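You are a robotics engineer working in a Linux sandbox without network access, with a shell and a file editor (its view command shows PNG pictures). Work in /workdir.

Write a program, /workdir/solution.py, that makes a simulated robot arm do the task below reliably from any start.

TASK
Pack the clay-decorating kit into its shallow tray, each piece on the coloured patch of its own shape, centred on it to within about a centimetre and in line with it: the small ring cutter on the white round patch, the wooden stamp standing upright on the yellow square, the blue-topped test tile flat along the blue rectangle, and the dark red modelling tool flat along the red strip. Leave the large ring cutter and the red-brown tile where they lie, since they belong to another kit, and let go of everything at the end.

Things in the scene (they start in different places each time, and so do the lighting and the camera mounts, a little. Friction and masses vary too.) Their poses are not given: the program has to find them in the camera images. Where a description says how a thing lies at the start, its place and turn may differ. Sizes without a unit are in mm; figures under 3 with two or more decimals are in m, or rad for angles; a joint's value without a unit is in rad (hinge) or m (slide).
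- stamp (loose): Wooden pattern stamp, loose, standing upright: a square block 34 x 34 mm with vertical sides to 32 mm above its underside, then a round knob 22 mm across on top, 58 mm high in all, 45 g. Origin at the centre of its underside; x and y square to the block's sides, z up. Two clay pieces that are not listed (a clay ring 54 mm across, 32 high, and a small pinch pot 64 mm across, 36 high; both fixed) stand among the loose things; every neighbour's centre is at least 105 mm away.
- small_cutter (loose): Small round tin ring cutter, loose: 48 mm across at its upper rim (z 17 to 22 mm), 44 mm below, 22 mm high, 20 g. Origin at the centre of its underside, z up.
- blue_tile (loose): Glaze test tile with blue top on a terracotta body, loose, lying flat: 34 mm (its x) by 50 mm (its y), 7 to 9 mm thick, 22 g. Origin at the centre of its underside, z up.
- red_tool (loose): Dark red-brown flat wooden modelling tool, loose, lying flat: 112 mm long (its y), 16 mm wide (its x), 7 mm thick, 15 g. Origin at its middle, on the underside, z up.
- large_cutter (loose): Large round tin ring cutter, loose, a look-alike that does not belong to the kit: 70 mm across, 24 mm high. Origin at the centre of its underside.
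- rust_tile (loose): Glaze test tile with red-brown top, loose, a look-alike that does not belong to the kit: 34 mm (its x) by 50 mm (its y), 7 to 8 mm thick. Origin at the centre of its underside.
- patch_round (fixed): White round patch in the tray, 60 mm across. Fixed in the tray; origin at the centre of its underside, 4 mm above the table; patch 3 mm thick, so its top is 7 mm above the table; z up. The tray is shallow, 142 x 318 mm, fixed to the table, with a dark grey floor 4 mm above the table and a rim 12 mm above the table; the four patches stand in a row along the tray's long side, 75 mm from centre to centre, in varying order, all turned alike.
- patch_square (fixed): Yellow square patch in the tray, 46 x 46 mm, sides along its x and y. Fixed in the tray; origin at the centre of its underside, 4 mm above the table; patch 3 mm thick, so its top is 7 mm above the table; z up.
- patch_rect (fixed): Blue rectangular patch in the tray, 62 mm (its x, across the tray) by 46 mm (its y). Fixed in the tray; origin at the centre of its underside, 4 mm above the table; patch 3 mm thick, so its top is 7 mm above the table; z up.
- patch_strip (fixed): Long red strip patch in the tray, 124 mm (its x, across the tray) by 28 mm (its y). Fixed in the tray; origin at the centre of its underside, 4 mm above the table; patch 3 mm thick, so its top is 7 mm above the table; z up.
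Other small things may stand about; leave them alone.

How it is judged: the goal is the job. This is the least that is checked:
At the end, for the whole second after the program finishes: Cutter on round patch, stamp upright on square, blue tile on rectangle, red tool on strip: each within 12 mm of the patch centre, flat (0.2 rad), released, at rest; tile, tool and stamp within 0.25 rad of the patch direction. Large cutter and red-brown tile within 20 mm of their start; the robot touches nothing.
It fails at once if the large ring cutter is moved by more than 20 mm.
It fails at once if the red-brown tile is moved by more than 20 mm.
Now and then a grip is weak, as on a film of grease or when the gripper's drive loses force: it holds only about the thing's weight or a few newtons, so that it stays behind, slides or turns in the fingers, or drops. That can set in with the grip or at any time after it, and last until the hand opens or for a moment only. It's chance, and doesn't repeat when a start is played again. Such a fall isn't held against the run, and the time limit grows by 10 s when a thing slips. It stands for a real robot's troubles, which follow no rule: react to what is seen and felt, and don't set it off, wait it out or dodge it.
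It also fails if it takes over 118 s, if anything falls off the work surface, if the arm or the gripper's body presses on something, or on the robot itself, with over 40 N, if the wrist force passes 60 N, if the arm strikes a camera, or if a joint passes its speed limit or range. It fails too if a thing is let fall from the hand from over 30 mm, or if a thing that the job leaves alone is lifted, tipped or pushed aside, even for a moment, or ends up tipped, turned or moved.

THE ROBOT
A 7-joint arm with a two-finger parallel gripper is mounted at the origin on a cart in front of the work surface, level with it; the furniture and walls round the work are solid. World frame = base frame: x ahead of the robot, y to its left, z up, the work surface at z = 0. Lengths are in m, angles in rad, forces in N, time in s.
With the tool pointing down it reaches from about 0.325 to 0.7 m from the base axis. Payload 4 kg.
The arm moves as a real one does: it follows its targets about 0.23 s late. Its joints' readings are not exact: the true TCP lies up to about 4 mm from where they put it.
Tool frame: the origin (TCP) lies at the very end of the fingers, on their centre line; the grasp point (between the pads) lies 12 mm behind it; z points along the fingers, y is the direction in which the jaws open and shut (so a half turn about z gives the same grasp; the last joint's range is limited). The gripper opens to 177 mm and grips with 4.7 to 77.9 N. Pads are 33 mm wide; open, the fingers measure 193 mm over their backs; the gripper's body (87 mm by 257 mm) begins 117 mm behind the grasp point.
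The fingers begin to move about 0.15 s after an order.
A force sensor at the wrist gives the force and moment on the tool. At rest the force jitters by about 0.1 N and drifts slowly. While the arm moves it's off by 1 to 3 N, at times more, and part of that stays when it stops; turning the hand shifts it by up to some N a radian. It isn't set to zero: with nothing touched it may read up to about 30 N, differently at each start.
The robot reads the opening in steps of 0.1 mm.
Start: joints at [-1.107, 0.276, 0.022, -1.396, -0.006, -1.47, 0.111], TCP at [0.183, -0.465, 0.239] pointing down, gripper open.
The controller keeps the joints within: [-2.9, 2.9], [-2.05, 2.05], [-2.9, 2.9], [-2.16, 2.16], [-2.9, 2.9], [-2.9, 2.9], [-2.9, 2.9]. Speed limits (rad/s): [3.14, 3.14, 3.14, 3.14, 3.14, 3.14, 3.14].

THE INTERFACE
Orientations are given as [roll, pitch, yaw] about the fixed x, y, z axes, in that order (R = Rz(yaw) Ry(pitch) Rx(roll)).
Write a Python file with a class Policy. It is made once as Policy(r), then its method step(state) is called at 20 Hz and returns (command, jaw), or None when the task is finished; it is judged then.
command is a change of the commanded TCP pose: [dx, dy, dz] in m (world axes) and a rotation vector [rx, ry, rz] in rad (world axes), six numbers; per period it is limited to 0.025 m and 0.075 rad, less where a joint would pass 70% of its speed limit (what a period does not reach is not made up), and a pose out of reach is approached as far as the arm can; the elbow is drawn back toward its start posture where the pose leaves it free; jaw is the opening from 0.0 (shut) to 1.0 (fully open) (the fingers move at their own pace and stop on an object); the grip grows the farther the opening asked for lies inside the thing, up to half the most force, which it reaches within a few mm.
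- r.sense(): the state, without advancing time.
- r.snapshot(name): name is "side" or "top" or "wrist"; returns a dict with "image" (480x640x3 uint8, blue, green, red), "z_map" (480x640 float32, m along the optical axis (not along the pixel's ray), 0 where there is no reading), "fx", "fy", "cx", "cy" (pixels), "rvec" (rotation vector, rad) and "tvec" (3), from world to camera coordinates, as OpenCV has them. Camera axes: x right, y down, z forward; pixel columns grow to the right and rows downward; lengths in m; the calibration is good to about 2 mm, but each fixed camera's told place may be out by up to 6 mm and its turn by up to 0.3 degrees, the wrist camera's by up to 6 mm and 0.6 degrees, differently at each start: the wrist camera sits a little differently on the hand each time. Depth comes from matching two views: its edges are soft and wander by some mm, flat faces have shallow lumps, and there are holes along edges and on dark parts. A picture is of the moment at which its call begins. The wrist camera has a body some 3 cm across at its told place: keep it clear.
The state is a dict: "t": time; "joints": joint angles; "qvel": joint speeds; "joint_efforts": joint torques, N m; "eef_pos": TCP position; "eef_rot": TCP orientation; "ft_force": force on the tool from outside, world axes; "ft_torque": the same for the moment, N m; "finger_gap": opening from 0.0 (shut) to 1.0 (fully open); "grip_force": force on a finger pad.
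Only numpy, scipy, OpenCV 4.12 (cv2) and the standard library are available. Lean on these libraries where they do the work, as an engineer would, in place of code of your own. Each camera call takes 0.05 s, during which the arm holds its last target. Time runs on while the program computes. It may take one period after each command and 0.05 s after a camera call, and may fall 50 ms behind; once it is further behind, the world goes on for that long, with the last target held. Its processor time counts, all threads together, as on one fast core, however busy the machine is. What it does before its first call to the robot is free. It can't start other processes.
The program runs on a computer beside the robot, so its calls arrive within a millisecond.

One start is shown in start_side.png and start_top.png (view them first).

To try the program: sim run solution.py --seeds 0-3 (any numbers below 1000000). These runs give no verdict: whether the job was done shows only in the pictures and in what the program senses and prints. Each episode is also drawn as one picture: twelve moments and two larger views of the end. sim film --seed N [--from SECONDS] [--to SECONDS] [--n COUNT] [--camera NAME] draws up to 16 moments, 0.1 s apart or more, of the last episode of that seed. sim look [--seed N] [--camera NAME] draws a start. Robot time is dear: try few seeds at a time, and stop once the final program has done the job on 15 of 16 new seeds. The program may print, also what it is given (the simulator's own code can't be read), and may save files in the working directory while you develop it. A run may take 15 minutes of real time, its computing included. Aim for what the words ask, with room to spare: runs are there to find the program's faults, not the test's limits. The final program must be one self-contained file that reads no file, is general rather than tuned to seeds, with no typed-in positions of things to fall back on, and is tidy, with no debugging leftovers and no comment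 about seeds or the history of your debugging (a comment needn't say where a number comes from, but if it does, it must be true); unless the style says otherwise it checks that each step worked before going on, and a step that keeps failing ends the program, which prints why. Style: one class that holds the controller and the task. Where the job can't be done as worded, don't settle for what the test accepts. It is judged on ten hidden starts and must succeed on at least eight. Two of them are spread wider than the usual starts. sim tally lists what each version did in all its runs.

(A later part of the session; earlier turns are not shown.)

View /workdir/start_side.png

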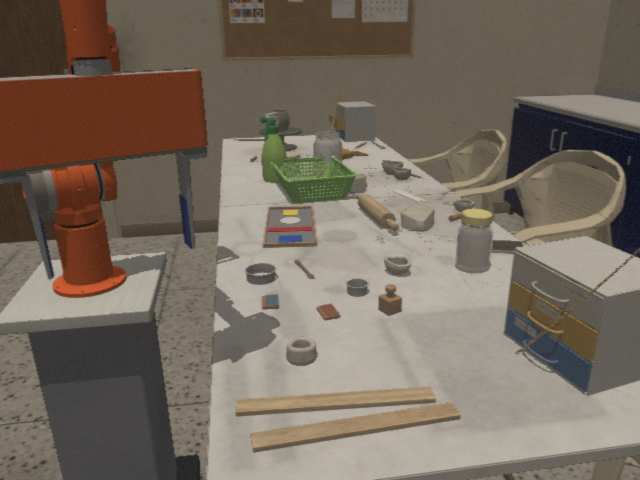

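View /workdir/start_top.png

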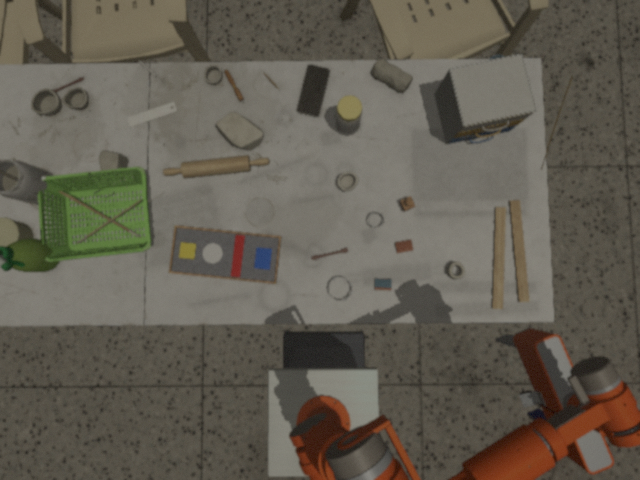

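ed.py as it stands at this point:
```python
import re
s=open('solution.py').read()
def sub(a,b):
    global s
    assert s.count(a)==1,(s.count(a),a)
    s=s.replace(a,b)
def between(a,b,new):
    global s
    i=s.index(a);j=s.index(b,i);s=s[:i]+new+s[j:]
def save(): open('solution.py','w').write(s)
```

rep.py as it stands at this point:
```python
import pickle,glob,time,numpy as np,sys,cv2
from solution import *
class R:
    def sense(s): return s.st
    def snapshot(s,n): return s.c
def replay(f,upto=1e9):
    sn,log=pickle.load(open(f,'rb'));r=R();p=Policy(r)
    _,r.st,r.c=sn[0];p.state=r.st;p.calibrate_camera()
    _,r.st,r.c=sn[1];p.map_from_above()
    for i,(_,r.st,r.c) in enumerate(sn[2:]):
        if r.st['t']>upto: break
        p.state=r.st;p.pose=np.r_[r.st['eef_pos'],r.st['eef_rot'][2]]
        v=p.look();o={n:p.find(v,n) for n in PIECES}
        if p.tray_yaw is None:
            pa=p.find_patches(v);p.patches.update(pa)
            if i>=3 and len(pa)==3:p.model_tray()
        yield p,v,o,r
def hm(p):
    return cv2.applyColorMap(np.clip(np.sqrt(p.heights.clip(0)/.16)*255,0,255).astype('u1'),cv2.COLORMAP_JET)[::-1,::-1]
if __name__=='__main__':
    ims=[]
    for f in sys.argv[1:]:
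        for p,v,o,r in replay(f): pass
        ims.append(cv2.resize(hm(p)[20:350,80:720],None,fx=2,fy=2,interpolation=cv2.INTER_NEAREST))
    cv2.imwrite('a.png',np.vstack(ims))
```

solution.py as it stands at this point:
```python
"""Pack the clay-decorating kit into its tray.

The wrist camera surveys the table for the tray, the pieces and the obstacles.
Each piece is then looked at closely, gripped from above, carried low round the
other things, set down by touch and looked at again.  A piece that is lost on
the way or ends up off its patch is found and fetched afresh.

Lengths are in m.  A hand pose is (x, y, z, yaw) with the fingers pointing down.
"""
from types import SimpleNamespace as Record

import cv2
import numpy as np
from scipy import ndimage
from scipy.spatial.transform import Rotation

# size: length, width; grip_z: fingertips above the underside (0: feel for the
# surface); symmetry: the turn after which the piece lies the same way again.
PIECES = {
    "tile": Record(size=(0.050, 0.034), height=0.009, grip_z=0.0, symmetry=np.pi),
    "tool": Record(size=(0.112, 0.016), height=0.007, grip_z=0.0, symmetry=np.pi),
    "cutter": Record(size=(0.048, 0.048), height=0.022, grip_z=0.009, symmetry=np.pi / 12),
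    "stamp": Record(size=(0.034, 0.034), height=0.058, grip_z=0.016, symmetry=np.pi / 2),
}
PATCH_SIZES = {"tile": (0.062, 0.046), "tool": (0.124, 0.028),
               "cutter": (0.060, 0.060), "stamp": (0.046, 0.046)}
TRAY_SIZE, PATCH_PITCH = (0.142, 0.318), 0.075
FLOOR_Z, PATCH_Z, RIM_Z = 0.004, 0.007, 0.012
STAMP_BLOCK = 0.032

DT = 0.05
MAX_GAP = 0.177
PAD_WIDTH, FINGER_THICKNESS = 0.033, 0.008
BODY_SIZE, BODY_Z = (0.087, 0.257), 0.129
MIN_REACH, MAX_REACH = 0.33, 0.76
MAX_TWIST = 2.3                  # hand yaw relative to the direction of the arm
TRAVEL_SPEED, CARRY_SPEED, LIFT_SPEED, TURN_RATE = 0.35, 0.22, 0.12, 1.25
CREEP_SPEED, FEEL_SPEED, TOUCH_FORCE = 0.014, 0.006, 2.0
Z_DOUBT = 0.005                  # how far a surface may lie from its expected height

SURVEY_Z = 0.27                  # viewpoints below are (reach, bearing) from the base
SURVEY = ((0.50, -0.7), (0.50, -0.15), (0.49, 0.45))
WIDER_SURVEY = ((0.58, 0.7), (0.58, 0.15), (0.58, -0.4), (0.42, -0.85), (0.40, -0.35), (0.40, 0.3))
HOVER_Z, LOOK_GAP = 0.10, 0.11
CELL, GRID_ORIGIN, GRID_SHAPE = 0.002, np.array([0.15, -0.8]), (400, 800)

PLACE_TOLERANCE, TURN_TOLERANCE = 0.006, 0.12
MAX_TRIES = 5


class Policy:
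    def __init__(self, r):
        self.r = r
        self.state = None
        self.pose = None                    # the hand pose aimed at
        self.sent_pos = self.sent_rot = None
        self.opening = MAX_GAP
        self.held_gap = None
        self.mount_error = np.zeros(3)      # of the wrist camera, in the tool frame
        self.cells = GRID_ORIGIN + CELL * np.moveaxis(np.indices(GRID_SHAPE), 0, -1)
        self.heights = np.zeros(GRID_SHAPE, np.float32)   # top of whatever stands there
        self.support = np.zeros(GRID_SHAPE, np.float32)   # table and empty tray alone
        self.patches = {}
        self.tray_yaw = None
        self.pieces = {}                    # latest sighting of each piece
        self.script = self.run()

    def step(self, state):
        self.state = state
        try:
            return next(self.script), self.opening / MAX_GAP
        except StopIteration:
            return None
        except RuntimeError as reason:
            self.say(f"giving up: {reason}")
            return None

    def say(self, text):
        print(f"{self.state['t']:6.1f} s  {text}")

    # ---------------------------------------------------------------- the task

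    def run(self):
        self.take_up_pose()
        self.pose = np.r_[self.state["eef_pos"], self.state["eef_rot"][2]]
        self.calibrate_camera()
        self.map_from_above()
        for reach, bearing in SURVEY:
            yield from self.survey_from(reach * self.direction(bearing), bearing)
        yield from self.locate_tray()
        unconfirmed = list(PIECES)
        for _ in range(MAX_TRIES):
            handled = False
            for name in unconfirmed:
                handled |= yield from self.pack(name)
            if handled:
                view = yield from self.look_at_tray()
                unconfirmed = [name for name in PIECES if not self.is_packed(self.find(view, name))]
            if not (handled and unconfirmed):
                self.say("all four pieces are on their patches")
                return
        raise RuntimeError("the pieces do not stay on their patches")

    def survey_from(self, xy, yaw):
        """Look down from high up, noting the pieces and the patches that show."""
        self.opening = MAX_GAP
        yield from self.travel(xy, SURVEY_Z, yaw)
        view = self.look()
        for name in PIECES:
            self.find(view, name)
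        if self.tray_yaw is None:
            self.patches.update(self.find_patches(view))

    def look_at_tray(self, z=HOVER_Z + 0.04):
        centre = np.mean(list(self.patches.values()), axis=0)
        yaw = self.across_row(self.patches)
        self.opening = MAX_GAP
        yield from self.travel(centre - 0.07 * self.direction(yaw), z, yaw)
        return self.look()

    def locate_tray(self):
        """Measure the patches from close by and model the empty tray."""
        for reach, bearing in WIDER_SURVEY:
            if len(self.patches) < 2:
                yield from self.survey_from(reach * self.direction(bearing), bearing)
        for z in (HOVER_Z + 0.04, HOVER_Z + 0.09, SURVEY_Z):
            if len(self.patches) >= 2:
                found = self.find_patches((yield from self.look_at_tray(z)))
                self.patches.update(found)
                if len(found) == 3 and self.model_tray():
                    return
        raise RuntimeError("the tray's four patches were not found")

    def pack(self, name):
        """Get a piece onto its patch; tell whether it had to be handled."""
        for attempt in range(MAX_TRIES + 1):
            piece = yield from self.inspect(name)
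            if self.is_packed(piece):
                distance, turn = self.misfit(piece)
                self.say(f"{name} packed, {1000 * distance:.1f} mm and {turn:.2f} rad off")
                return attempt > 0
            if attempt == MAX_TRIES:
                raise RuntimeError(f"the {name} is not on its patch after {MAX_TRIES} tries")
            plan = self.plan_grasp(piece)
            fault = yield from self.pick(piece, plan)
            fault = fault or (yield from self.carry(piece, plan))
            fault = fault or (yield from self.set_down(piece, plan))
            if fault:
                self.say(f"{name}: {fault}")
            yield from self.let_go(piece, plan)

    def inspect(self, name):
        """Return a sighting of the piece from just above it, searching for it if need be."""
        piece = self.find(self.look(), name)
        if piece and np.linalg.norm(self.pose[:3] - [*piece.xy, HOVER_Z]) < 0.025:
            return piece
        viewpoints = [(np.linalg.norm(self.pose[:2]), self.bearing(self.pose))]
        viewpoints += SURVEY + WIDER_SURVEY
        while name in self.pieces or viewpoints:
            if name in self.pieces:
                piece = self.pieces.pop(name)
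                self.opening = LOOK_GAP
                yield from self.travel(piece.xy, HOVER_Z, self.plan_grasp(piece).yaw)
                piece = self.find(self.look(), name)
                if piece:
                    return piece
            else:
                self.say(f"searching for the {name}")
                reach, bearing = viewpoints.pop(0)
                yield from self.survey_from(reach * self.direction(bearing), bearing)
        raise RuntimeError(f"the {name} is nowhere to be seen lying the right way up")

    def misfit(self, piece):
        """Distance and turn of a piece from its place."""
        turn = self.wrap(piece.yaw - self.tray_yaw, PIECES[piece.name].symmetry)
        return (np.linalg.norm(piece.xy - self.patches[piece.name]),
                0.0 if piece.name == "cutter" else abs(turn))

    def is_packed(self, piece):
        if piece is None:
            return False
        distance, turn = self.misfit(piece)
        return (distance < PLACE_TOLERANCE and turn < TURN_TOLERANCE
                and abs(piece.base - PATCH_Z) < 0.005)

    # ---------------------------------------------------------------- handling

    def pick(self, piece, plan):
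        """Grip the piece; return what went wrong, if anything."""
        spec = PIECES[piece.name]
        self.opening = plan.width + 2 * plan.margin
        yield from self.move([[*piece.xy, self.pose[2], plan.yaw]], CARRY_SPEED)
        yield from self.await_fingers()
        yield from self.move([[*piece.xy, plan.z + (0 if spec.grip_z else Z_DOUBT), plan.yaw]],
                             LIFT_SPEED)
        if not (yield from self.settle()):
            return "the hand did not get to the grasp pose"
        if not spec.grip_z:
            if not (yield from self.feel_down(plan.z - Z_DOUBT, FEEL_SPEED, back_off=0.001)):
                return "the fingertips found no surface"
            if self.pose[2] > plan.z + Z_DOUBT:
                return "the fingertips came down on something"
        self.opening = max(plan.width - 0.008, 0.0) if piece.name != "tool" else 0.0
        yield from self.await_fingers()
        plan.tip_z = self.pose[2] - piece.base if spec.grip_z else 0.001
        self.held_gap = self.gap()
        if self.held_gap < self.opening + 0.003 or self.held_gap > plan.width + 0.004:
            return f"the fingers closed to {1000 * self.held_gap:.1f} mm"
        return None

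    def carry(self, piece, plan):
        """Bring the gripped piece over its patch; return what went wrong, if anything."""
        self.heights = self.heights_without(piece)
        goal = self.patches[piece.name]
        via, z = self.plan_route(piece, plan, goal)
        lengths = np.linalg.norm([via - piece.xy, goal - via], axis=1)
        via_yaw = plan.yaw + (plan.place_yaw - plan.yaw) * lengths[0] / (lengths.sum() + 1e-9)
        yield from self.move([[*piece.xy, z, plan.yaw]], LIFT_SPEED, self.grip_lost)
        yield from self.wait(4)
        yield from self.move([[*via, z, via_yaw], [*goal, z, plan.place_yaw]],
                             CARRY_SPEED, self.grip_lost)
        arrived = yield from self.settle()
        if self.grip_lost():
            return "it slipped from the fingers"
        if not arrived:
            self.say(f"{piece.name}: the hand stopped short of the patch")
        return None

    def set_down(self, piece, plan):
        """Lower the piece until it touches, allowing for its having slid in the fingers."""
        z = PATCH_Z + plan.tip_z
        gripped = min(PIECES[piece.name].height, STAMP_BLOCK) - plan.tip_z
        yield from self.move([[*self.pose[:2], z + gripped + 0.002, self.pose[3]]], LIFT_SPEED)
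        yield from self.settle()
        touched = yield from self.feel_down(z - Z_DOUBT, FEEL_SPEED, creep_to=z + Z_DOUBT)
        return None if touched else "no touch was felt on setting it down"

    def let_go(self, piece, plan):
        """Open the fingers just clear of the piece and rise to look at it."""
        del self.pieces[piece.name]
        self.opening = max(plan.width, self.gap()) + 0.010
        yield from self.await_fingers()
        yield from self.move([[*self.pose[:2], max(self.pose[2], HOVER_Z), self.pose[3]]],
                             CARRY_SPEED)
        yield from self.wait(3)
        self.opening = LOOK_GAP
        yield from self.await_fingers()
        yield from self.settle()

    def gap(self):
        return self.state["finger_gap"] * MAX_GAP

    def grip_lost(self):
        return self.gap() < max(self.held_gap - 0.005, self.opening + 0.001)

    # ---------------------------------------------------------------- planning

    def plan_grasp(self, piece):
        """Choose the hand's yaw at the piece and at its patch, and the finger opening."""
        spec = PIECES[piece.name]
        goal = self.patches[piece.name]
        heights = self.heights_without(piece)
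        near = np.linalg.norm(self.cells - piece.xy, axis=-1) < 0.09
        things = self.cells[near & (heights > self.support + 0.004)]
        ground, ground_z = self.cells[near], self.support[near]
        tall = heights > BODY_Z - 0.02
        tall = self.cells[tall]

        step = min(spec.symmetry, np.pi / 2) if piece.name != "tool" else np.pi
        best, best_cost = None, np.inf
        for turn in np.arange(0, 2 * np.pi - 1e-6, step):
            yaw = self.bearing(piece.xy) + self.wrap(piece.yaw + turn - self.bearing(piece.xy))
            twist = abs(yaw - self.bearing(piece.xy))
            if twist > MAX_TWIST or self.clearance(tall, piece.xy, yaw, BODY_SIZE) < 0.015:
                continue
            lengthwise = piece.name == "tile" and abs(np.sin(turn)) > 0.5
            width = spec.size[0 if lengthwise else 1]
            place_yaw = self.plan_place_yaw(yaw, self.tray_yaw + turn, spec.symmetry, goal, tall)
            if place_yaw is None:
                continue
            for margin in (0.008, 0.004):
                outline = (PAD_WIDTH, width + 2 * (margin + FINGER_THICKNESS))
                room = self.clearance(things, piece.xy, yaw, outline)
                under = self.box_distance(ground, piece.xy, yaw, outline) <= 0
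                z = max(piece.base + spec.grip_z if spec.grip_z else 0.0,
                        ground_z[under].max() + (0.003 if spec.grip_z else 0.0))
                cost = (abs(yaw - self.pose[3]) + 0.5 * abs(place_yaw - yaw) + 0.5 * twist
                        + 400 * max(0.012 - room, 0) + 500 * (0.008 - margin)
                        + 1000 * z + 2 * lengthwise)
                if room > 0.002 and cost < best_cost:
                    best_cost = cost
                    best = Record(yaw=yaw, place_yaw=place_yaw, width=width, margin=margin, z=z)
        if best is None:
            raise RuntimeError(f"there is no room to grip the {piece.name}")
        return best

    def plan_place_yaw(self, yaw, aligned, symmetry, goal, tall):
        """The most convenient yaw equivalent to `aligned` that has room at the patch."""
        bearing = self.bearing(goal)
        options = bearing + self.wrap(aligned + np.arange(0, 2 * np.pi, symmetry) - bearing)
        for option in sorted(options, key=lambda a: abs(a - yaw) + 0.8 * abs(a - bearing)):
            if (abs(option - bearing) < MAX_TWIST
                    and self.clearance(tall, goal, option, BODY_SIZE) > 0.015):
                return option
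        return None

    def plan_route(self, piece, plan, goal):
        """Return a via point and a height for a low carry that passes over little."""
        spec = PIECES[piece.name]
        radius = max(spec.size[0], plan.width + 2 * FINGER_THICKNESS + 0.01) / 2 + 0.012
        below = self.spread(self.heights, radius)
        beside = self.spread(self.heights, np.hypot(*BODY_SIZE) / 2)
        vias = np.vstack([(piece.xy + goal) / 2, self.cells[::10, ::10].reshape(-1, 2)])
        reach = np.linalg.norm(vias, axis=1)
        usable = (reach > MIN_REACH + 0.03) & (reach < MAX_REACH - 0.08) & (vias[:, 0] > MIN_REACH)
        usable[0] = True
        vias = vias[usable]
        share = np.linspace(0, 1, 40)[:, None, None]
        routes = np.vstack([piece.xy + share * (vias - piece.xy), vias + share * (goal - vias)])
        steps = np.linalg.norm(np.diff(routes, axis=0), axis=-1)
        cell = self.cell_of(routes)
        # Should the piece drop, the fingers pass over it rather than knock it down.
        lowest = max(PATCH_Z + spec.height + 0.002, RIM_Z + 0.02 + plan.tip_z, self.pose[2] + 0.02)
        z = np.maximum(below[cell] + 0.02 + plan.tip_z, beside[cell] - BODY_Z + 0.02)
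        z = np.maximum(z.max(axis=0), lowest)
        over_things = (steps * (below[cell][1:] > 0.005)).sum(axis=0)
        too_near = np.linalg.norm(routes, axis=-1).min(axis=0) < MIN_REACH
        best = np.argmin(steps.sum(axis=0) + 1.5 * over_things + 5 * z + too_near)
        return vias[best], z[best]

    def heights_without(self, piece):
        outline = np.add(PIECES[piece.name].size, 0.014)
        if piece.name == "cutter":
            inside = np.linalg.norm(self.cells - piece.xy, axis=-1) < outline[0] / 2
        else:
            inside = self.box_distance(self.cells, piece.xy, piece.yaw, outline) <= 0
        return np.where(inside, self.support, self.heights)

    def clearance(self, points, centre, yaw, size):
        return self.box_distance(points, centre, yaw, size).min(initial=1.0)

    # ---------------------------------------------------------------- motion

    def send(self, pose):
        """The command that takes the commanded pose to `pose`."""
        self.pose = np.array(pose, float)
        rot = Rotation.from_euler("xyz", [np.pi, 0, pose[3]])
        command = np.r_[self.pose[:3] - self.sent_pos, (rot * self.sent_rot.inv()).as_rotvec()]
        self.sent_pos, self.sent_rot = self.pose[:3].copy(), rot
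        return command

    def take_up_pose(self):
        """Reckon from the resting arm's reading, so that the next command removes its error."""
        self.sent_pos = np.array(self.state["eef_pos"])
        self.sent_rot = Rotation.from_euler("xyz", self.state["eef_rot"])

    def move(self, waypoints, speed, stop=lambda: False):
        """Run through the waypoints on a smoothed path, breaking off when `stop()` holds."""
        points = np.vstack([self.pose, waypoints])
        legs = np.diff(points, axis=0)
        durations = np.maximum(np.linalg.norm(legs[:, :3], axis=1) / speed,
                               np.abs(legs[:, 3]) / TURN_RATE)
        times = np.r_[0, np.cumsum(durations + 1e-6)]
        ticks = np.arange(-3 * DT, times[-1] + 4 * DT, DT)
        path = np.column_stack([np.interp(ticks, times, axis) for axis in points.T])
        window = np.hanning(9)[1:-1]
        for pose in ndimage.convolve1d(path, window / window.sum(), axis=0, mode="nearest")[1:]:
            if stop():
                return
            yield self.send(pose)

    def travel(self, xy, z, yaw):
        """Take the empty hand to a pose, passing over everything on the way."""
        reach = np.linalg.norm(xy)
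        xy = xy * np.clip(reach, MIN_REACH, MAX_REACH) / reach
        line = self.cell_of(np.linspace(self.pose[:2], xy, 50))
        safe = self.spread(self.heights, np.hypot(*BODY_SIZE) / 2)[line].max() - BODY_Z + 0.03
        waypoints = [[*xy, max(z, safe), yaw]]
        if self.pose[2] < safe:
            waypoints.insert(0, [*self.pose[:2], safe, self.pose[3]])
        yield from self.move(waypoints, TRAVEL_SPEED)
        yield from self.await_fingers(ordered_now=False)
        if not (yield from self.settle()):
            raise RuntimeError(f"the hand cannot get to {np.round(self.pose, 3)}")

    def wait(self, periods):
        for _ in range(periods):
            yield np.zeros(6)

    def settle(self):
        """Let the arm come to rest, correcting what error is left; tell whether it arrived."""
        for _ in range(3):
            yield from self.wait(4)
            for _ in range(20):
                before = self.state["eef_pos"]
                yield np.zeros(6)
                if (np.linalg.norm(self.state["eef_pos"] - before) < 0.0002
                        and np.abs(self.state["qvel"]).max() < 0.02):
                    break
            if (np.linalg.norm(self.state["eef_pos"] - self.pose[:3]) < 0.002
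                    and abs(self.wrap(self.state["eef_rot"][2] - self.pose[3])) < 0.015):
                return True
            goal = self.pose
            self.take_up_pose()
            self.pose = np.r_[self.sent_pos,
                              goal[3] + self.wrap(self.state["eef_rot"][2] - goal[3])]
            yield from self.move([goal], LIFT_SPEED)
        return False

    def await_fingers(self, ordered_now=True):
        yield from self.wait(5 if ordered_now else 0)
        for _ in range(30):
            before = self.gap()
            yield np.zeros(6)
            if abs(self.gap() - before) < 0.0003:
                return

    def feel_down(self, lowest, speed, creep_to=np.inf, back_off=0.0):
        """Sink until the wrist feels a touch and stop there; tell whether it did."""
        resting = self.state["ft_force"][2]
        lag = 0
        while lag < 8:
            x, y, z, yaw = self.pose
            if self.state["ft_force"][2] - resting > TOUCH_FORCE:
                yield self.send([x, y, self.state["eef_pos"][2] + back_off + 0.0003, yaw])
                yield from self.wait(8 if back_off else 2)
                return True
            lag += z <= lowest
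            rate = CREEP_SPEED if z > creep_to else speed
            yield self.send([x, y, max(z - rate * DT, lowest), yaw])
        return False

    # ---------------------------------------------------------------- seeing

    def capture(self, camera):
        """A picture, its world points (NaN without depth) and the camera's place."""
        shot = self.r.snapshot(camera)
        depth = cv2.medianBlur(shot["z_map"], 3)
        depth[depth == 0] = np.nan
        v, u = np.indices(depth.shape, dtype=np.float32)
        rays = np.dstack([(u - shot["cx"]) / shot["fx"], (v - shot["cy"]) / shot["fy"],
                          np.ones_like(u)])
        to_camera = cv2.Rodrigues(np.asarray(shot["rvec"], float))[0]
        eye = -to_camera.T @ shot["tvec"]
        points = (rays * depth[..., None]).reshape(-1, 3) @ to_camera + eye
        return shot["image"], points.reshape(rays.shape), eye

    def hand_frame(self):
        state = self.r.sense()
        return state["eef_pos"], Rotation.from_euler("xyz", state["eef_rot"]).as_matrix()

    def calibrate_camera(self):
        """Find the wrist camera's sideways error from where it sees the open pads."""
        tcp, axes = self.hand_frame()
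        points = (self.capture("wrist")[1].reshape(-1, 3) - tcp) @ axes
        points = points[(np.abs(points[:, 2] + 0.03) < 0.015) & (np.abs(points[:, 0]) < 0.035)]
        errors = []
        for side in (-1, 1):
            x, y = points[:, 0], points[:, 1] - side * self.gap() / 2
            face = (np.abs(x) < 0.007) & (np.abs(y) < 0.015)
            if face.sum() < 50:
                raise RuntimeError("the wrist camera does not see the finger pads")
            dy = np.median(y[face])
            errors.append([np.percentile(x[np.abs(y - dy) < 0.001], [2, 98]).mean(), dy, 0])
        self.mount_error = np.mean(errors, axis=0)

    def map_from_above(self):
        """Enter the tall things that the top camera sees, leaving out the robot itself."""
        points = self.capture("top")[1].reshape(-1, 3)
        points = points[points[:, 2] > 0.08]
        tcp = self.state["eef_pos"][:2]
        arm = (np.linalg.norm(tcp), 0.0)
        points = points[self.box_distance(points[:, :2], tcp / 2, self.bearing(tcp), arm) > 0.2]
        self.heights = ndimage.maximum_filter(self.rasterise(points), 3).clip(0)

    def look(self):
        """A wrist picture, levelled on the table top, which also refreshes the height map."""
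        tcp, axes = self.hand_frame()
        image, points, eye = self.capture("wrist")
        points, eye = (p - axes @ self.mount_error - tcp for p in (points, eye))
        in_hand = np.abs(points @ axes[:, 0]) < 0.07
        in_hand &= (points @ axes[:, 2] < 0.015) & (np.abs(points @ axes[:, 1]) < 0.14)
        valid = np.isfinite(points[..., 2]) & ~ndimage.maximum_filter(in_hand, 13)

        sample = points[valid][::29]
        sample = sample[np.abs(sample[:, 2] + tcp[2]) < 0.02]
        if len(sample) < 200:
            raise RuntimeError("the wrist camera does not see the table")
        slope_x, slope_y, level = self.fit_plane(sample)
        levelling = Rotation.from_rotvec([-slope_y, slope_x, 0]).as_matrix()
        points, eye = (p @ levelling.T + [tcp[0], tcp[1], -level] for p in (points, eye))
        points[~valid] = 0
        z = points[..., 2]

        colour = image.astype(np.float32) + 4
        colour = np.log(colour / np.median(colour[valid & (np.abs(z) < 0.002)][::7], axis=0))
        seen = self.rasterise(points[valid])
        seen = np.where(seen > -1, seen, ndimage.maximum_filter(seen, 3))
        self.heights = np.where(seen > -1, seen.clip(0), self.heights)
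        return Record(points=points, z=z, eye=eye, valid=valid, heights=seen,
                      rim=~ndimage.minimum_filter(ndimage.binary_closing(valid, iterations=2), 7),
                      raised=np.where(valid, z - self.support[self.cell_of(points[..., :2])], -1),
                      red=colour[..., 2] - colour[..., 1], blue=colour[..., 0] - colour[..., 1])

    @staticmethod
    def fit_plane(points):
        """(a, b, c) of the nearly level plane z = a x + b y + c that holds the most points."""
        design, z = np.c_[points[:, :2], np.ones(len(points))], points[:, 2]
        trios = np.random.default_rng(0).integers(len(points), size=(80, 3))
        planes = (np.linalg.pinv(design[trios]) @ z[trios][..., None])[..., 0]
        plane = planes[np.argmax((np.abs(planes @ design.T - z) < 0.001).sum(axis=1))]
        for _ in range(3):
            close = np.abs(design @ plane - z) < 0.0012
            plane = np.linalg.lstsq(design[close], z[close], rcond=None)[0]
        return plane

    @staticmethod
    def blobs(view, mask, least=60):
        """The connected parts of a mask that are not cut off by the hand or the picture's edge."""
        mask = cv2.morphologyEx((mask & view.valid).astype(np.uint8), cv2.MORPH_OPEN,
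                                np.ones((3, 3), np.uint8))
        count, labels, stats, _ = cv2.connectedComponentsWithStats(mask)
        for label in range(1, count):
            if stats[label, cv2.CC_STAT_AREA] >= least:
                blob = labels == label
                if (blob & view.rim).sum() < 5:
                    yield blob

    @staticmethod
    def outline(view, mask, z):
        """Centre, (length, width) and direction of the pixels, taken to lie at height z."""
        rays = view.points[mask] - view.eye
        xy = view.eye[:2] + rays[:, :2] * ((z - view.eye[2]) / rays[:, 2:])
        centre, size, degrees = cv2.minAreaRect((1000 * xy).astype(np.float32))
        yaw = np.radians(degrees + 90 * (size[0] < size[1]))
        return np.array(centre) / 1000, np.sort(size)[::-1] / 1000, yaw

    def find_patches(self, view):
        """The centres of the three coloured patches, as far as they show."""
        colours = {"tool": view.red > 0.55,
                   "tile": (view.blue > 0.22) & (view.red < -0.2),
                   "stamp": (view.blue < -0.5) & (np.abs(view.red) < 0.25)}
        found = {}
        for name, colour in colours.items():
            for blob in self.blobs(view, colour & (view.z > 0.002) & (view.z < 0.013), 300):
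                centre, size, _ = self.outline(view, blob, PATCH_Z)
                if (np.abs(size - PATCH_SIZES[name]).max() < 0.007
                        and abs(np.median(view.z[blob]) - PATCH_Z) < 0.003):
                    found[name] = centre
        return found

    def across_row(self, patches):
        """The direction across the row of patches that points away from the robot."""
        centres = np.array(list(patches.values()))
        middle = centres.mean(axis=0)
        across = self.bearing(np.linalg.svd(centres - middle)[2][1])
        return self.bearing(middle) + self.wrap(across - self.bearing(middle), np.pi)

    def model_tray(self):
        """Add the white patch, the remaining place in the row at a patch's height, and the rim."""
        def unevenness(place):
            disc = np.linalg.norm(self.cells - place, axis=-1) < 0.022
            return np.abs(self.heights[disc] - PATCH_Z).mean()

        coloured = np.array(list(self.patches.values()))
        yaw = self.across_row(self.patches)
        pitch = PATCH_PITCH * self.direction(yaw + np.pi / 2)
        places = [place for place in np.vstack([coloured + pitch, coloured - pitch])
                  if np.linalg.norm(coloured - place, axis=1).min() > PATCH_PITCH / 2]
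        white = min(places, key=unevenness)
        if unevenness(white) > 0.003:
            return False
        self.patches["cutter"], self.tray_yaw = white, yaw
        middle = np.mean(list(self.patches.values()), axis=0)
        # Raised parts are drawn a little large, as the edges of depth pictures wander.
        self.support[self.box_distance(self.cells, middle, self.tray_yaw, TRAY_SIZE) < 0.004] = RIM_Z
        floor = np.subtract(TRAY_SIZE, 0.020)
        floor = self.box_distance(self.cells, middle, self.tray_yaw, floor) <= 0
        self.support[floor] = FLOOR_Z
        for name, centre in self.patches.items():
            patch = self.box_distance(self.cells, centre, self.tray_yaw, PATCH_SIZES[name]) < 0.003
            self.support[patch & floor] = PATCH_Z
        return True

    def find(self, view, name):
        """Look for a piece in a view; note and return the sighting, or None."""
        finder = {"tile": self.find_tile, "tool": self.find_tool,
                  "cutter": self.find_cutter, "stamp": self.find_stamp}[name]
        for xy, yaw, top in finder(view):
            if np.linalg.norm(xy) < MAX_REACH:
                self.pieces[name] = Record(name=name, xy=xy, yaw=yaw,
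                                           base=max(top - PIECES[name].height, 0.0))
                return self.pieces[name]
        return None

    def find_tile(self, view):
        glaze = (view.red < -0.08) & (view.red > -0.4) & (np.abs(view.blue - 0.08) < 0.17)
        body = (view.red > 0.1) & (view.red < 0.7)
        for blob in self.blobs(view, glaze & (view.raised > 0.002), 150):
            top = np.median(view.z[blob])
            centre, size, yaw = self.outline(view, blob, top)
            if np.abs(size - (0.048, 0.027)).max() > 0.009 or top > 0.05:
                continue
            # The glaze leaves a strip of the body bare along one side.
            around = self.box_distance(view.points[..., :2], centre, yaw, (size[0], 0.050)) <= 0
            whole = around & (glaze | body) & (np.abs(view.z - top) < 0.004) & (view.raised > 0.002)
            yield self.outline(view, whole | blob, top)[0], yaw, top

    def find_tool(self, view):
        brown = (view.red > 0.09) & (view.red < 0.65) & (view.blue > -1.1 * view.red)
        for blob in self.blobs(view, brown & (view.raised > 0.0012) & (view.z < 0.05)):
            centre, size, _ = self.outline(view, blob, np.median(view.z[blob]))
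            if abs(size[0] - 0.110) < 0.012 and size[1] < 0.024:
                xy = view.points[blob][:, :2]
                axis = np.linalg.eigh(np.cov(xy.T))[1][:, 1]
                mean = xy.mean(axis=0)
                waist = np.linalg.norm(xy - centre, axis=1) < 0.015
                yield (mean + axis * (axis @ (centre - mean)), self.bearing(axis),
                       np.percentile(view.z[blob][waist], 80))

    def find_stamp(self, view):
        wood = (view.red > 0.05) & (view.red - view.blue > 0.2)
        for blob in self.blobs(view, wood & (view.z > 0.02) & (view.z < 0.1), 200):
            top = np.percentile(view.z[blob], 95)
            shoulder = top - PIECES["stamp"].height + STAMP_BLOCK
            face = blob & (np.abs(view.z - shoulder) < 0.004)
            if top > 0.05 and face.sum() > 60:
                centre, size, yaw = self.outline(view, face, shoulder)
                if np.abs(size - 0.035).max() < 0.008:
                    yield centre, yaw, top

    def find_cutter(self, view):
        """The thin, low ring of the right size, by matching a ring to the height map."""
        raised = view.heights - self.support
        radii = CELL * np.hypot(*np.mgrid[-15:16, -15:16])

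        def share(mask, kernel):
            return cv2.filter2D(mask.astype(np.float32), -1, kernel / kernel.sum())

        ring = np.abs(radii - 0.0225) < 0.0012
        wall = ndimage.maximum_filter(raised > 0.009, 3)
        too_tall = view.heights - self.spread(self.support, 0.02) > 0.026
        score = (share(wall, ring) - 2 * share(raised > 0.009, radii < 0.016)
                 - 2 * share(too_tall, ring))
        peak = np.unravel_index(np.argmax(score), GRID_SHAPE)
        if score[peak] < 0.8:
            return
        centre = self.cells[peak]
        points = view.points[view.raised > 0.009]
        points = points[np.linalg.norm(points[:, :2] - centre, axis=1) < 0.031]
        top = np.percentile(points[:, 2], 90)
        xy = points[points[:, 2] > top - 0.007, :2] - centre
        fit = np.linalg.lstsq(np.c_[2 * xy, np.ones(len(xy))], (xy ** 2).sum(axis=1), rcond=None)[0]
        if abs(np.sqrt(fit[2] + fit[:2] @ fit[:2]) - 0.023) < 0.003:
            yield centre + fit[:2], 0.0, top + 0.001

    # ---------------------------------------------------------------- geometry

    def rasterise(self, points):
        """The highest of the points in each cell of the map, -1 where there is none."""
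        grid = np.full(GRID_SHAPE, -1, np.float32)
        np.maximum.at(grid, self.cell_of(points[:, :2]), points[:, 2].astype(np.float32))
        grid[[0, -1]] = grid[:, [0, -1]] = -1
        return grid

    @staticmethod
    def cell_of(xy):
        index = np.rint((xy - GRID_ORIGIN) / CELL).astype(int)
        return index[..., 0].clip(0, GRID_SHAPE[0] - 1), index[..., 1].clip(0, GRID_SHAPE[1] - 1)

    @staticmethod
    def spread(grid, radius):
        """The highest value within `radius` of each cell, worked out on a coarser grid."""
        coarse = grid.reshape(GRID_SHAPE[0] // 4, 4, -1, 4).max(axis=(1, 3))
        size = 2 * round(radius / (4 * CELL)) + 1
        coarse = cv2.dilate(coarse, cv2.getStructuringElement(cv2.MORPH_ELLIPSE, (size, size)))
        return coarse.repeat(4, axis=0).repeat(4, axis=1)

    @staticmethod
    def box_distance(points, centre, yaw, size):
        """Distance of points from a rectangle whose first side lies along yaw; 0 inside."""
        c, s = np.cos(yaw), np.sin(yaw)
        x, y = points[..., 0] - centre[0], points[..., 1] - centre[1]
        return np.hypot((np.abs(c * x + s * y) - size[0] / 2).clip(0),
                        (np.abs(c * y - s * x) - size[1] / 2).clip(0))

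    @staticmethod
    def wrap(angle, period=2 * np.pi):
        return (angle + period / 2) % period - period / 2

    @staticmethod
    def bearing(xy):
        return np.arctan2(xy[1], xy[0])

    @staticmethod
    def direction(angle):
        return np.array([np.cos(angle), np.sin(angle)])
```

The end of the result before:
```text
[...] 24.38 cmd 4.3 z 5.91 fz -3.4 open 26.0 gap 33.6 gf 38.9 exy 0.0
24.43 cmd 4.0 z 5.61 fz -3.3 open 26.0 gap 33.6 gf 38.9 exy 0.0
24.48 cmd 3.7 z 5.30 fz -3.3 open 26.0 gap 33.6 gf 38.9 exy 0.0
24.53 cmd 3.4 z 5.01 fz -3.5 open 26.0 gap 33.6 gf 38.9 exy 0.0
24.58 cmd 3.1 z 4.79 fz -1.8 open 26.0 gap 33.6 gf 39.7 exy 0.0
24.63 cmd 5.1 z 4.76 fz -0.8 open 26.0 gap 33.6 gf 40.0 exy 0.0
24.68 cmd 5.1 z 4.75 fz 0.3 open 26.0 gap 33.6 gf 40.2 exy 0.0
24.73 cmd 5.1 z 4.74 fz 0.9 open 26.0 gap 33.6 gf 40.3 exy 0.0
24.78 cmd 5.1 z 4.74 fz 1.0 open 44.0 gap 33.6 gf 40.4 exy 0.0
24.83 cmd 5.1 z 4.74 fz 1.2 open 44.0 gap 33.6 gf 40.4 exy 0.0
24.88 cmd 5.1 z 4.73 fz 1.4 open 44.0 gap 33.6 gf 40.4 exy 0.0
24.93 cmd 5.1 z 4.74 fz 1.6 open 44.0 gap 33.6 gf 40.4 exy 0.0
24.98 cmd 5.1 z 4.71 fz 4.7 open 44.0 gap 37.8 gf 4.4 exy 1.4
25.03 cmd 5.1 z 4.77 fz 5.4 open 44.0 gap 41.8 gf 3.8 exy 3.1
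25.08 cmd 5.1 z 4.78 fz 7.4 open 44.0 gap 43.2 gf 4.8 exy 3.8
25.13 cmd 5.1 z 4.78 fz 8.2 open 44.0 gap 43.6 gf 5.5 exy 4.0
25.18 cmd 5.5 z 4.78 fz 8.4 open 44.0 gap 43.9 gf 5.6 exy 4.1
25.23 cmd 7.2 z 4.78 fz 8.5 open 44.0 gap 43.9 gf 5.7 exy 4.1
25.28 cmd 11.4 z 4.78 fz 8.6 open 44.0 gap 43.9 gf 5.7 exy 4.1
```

```bash
cd /workdir; cat > e2.py <<'E'
from ed import *
between("# size: length","PATCH_SIZES",'''# size: length, width; grip_z: fingertips above the underside (0: feel for the surface);
# squeeze: how far inside the width the fingers are sent; symmetry: the turn after which
# the piece lies the same way again.
PIECES = {
    "tile": Record(size=(0.050, 0.034), height=0.009, grip_z=0.0, squeeze=0.008, symmetry=np.pi),
    "tool": Record(size=(0.112, 0.016), height=0.007, grip_z=0.0, squeeze=0.016, symmetry=np.pi),
    "cutter": Record(size=(0.048, 0.048), height=0.022, grip_z=0.007, squeeze=0.012,
                     symmetry=np.pi / 12),
    "stamp": Record(size=(0.034, 0.034), height=0.058, grip_z=0.014, squeeze=0.008,
                    symmetry=np.pi / 2),
}
''')
sub("Z_DOUBT = 0.005                  # how far a surface may lie from its expected height",
"""Z_DOUBT = 0.004                  # how far a surface may lie above its expected height
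TIP_CLEARANCE = 0.0012           # fingertips above the surface when gripping a flat piece""")
sub("        self.held_gap = None\n","        self.held_gap = None\n        self.table_z = 0.0                  # the arm's z reading where it last felt the table\n")
sub("        self.support = np.zeros","        self.slants = np.full(GRID_SHAPE, np.inf)         # of the view each height is from\n        self.support = np.zeros")
sub("""            plan = self.plan_grasp(piece)
            fault""","""            plan = self.plan_grasp(piece)
            if plan.room < 0.002:
                raise RuntimeError(f"there is no room for the fingers round the {name}")
            fault""")
between("        yield from self.move([[*piece.xy, plan.z +","        self.held_gap = self.gap()",'''        z = self.table_z + plan.z
        yield from self.move([[*piece.xy, z if spec.grip_z else z + Z_DOUBT, plan.yaw]], LIFT_SPEED)
        if not (yield from self.settle()):
            return "the hand did not get to the grasp pose"
        if not spec.grip_z:
            touch = yield from self.feel_down(z, TIP_CLEARANCE)
            if touch is None:
                return "the fingertips found no surface"
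            if touch > z + Z_DOUBT:
                return "the fingertips came down on something"
            if plan.z == 0:
                self.table_z = touch
        self.opening = plan.width - spec.squeeze
        yield from self.await_fingers()
        plan.tip_z = max(plan.z - piece.base, 0.0) if spec.grip_z else TIP_CLEARANCE
''')
sub("        via, z = self.plan_route(piece, plan, goal)\n","        via, z = self.plan_route(piece, plan, goal)\n        z += self.table_z\n")
sub("        z = PATCH_Z + plan.tip_z\n","        z = self.table_z + PATCH_Z + plan.tip_z\n")
sub("""        touched = yield from self.feel_down(z - Z_DOUBT, FEEL_SPEED, creep_to=z + Z_DOUBT)
        return None if touched else "no touch was felt on setting it down"
""","""        touch = yield from self.feel_down(z, back_off=0.0005)
        return "no touch was felt on setting it down" if touch is None else None
""")
sub("+ 1000 * z + 2 * lengthwise)","+ 1000 * z + 2 * lengthwise + 100 * (room < 0.002))")
sub("if room > 0.002 and cost < best_cost:","if cost < best_cost:")
sub("best = Record(yaw=yaw, place_yaw=place_yaw, width=width, margin=margin, z=z)","""best = Record(yaw=yaw, place_yaw=place_yaw, width=width, margin=margin,
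                                  z=z, room=room)""")
sub("there is no room to grip the {piece.name}","there is no room for the hand over the {piece.name} or its patch")
between("    def feel_down","    # ---------------------------------------------------------------- seeing",'''    def feel_down(self, expected, back_off):
        """Sink until the wrist feels a touch, then ease off; return its height, or None."""
        def pressing():
            return self.state["ft_force"][2] - resting

        resting = self.state["ft_force"][2]
        x, y, z, yaw = self.pose
        while pressing() < TOUCH_FORCE:
            if z < expected - 2.5 * Z_DOUBT:
                return None
            z -= DT * (CREEP_SPEED if z > expected + Z_DOUBT / 2 else FEEL_SPEED)
            yield self.send([x, y, z, yaw])
        touch = self.state["eef_pos"][2]
        # The joints stick, so the arm is led a little higher until it has come free.
        yield self.send([x, y, touch + back_off + 0.002, yaw])
        for _ in range(20):
            if self.state["eef_pos"][2] > touch + 0.0001 and pressing() < TOUCH_FORCE / 2:
                break
            yield np.zeros(6)
        yield self.send([x, y, touch + back_off, yaw])
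        return touch

''')
sub('''        self.heights = np.where(seen > -1, seen.clip(0), self.heights)
''','''        self.update_map(points, valid, eye)
''')
sub('''    @staticmethod
    def fit_plane''','''    def update_map(self, points, valid, eye):
        """Take over the heights that this view sees more steeply than the earlier ones did."""
        z = points[..., 2].astype(np.float32)
        # Pixels on a soft depth edge would trail a skirt behind everything tall.
        steep = cv2.morphologyEx(z, cv2.MORPH_GRADIENT, np.ones((3, 3))) > 0.014 * eye[2]
        seen = self.rasterise(points[valid & ~steep])
        seen = np.where(seen > -1, seen, ndimage.maximum_filter(seen, 3))
        slants = (np.linalg.norm(self.cells - eye[:2], axis=-1) / eye[2]).clip(0.4)
        better = (seen > -1) & (slants <= self.slants)
        self.heights[better], self.slants[better] = seen[better].clip(0), slants[better]

    @staticmethod
    def fit_plane''')
save()
E
python3 e2.py; python3 rep.py d/r_*
```

View /workdir/a.png

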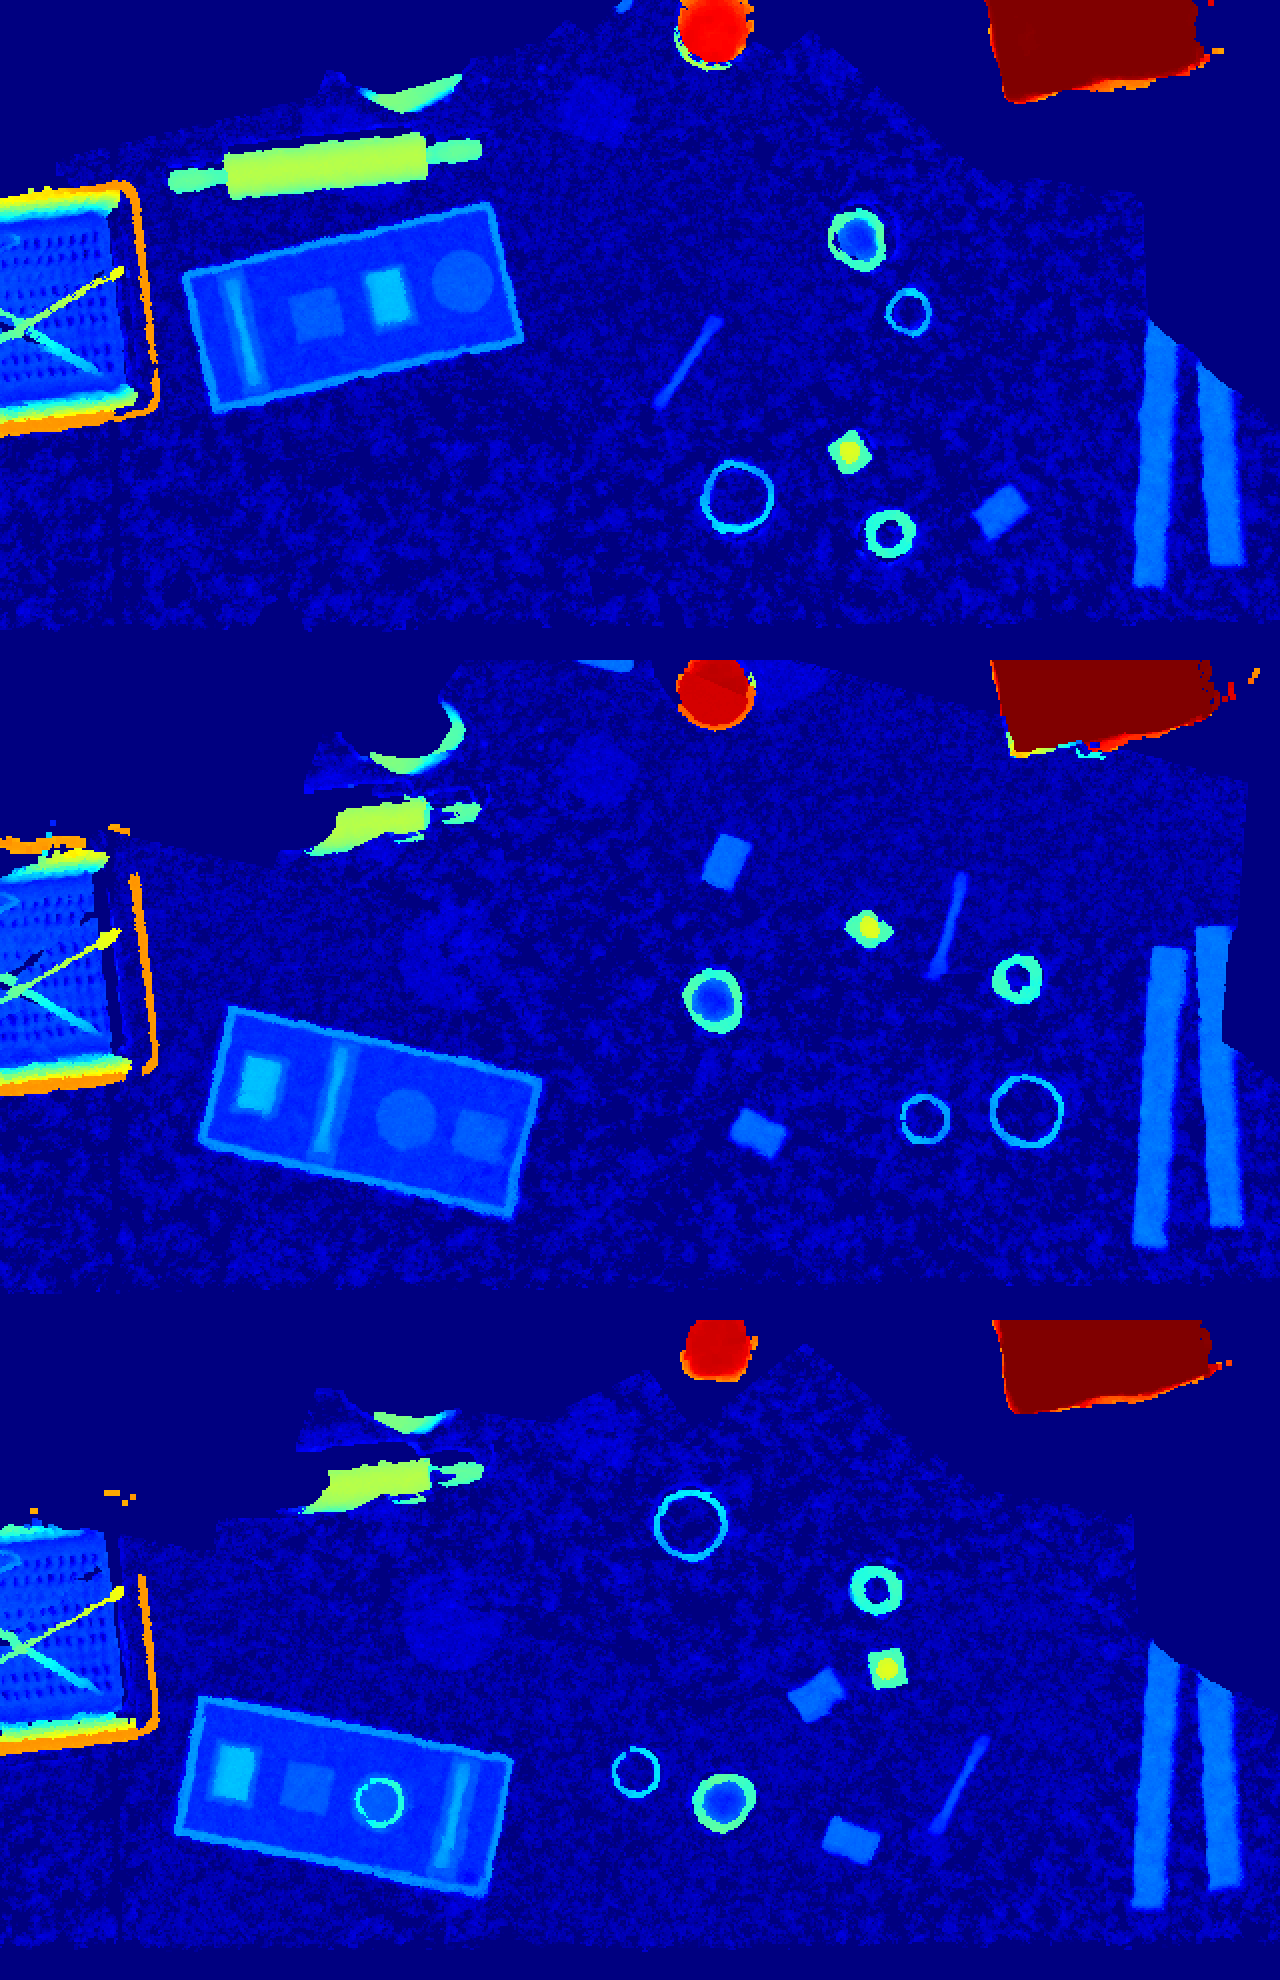

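```bash
cd /workdir; rm d/r_*; cat solution.py hook.py > dev.py; sim run dev.py --seeds 0-3
```

```text
seed 0: ran (90.32 s, 1.17 s of it while the program computed)
  peaks (forces smoothed over 0.04 s; joint_speed as a share of its limit): {'wrist_N': 19.73, 'joint_speed': 0.49}
  printed:
      14.4 s  pick tile [ 0.708 -0.088] yaw 2.73 base 0.0 plan {'yaw': -0.407, 'place_yaw': -0.229, 'width': 0.034, 'margin': 0.008, 'z': 0.0, 'room': 1.0}
      19.2 s    gap 33.5 force 38.9 z -1.0
      23.2 s    over patch gap 33.5 force 38.9 z 31.4
      25.7 s    down z 6.6 expected 8.2
      27.9 s  tile packed, 1.0 mm and 0.00 rad off
      31.7 s  pick tool [ 0.643 -0.311] yaw 2.87 base 0.0 plan {'yaw': -0.267, 'place_yaw': -0.229, 'width': 0.016, 'margin': 0.008, 'z': 0.0, 'room': 0.03}
      36.1 s    gap 0.4 force 0.0 z 4.5
      36.1 s  tool: the fingers closed to 0.4 mm
      38.6 s  pick tool [ 0.646 -0.312] yaw 2.89 base 0.0 plan {'yaw': -0.256, 'place_yaw': -0.229, 'width': 0.016, 'margin': 0.008, 'z': 0.0, 'room': 0.033}
      42.7 s    gap 13.5 force 38.8 z -2.0
      48.2 s    over patch gap 13.5 force 38.8 z 76.4
      51.2 s    down z 5.7 expected 8.2
      53.5 s  tool packed, 1.2 mm and 0.00 rad off
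      57.0 s  pick cutter [ 0.449 -0.288] yaw 0.00 base 0.0 plan {'yaw': -0.262, 'place_yaw': -0.229, 'width': 0.048, 'margin': 0.008, 'z': 0.007, 'room': 0.024}
      59.6 s    gap 44.9 force 39.0 z 4.6
      64.5 s    over patch gap 44.9 force 39.0 z 36.6
      68.2 s    down z 12.2 expected 14.0
      70.3 s  cutter packed, 1.1 mm and 0.00 rad off
      73.5 s  pick stamp [ 0.641 -0.231] yaw 2.36 base 0.0 plan {'yaw': -0.779, 'place_yaw': -0.229, 'width': 0.034, 'margin': 0.008, 'z': 0.014, 'room': 1.0}
      76.1 s    gap 33.9 force 38.6 z 11.4
      80.8 s    over patch gap 33.9 force 38.6 z 64.6
      85.0 s    down z 19.7 expected 21.0
      87.2 s  stamp packed, 1.1 mm and 0.03 rad off
      88.8 s  all four pieces are on their patches
    d/r_1799220287587.pkl
seed 1: ran (76.74 s, 1.14 s of it while the program computed)
  peaks (forces smoothed over 0.04 s; joint_speed as a share of its limit): {'wrist_N': 6.55, 'joint_speed': 0.42}
  printed:
      14.0 s  pick tile [ 0.595 -0.005] yaw 0.90 base 0.0 plan {'yaw': 0.898, 'place_yaw': 0.241, 'width': 0.034, 'margin': 0.008, 'z': 0.0, 'room': 0.037}
      18.3 s    gap 33.5 force 38.9 z -1.4
      21.8 s    over patch gap 33.5 force 38.9 z 29.8
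      24.7 s    down z 5.7 expected 8.2
      27.0 s  tile packed, 1.1 mm and 0.00 rad off
      29.6 s  pick tool [ 0.546 -0.049] yaw 2.55 base 0.0 plan {'yaw': -0.596, 'place_yaw': 0.241, 'width': 0.016, 'margin': 0.008, 'z': 0.0, 'room': 1.0}
      33.7 s    gap 13.2 force 35.8 z -0.6
      38.6 s    over patch gap 13.2 force 36.3 z 31.9
      41.6 s    down z 6.4 expected 8.2
      44.1 s  tool packed, 0.9 mm and 0.00 rad off
      47.2 s  pick cutter [ 0.593 -0.272] yaw 0.00 base 0.0 plan {'yaw': 0.262, 'place_yaw': 0.241, 'width': 0.048, 'margin': 0.008, 'z': 0.007, 'room': 0.035}
      49.8 s    gap 44.7 force 39.0 z 5.2
      53.7 s    over patch gap 44.7 force 39.0 z 37.6
      57.0 s    down z 12.6 expected 14.0
      59.1 s  cutter packed, 0.5 mm and 0.00 rad off
      61.4 s  pick stamp [ 0.456 -0.211] yaw 0.51 base 0.0 plan {'yaw': 0.512, 'place_yaw': 0.241, 'width': 0.034, 'margin': 0.008, 'z': 0.014, 'room': 0.049}
      63.9 s    gap 33.8 force 38.9 z 12.1
      68.2 s    over patch gap 33.8 force 38.9 z 65.6
      71.8 s    down z 18.9 expected 21.0
      74.0 s  stamp packed, 1.3 mm and 0.00 rad off
      75.2 s  all four pieces are on their patches
    d/r_1799220271710.pkl
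seed 2: ran (87.23 s, 0.88 s of it while the program computed)
  peaks (forces smoothed over 0.04 s; joint_speed as a share of its limit): {'wrist_N': 20.83, 'joint_speed': 0.61}
  printed:
      14.5 s  pick tile [ 0.388 -0.212] yaw 1.21 base 0.0 plan {'yaw': 1.209, 'place_yaw': -0.196, 'width': 0.034, 'margin': 0.008, 'z': 0.0, 'room': 0.056}
      18.6 s    gap 33.5 force 38.9 z -0.6
      24.5 s    over patch gap 33.5 force 38.9 z 51.7
      28.1 s    down z 5.8 expected 8.2
      30.3 s  tile packed, 1.3 mm and 0.00 rad off
      34.1 s  pick tool [ 0.444 -0.321] yaw 2.65 base 0.0 plan {'yaw': -0.487, 'place_yaw': -0.196, 'width': 0.016, 'margin': 0.008, 'z': 0.0, 'room': 1.0}
      38.3 s    gap 7.2 force 40.0 z 3.6
      39.2 s  tool: it slipped from the fingers
      41.5 s  pick tool [ 0.444 -0.325] yaw 2.65 base 0.0 plan {'yaw': -0.496, 'place_yaw': -0.196, 'width': 0.016, 'margin': 0.008, 'z': 0.0, 'room': 1.0}
      45.5 s    gap 7.9 force 38.4 z 1.6
      50.5 s    over patch gap 7.7 force 38.1 z 54.7
      53.5 s    down z 9.7 expected 8.2
      55.9 s  tool packed, 1.7 mm and 0.02 rad off
      57.6 s  pick cutter [0.455 0.005] yaw 0.00 base 0.0 plan {'yaw': -0.0, 'place_yaw': 0.066, 'width': 0.048, 'margin': 0.008, 'z': 0.007, 'room': 0.021}
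      60.2 s    gap 44.2 force 39.0 z 5.1
      63.4 s    over patch gap 44.2 force 39.0 z 40.4
      66.5 s    down z 12.3 expected 14.0
      68.6 s  cutter packed, 1.6 mm and 0.00 rad off
      71.8 s  pick stamp [ 0.562 -0.249] yaw 0.16 base 0.0 plan {'yaw': 0.157, 'place_yaw': -0.196, 'width': 0.034, 'margin': 0.008, 'z': 0.014, 'room': 0.014}
      74.4 s    gap 33.8 force 38.9 z 12.0
      78.9 s    over patch gap 33.8 force 38.9 z 65.3
      82.4 s    down z 19.9 expected 21.0
      84.6 s  stamp packed, 0.8 mm and 0.00 rad off
      85.7 s  all four pieces are on their patches
    d/r_1799220275354.pkl
seed 3: ran (78.9 s, 1.0 s of it while the program computed)
  peaks (forces smoothed over 0.04 s; joint_speed as a share of its limit): {'wrist_N': 6.77, 'joint_speed': 0.37}
  printed:
      14.3 s  pick tile [ 0.483 -0.151] yaw 2.33 base 0.0 plan {'yaw': -0.813, 'place_yaw': 0.053, 'width': 0.034, 'margin': 0.008, 'z': 0.0, 'room': 0.037}
      18.5 s    gap 33.5 force 38.9 z -0.4
      23.7 s    over patch gap 33.5 force 38.9 z 32.0
      27.2 s    down z 6.7 expected 8.2
      29.6 s  tile packed, 0.9 mm and 0.00 rad off
      32.8 s  pick tool [ 0.582 -0.32 ] yaw -2.49 base 0.0 plan {'yaw': 0.655, 'place_yaw': 0.053, 'width': 0.016, 'margin': 0.008, 'z': 0.0, 'room': 1.0}
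      37.0 s    gap 13.5 force 38.7 z -1.5
      41.2 s    over patch gap 13.5 force 38.7 z 40.1
      43.8 s    down z 6.3 expected 8.2
      46.1 s  tool packed, 0.7 mm and 0.00 rad off
      49.2 s  pick cutter [ 0.486 -0.245] yaw 0.00 base 0.0 plan {'yaw': 0.0, 'place_yaw': 0.053, 'width': 0.048, 'margin': 0.008, 'z': 0.007, 'room': 0.029}
      51.8 s    gap 44.2 force 39.0 z 4.8
      56.4 s    over patch gap 44.2 force 39.0 z 39.3
      59.5 s    down z 12.0 expected 14.0
      61.6 s  cutter packed, 1.3 mm and 0.00 rad off
      63.9 s  pick stamp [0.698 0.01 ] yaw 0.64 base 0.0 plan {'yaw': 0.643, 'place_yaw': 0.053, 'width': 0.034, 'margin': 0.008, 'z': 0.014, 'room': 1.0}
      66.4 s    gap 33.8 force 38.9 z 11.8
      70.1 s    over patch gap 33.8 force 38.9 z 64.9
      74.0 s    down z 19.0 expected 21.0
      76.2 s  stamp packed, 0.9 mm and 0.03 rad off
      77.3 s  all four pieces are on their patches
    d/r_1799220271978.pkl
seed 0 drawn, picture: /workdir/pics/film_18_0.png
seed 1 drawn, picture: /workdir/pics/film_18_1.png
seed 2 drawn, picture: /workdir/pics/film_18_2.png
seed 3 drawn, picture: /workdir/pics/film_18_3.png
4 run
```

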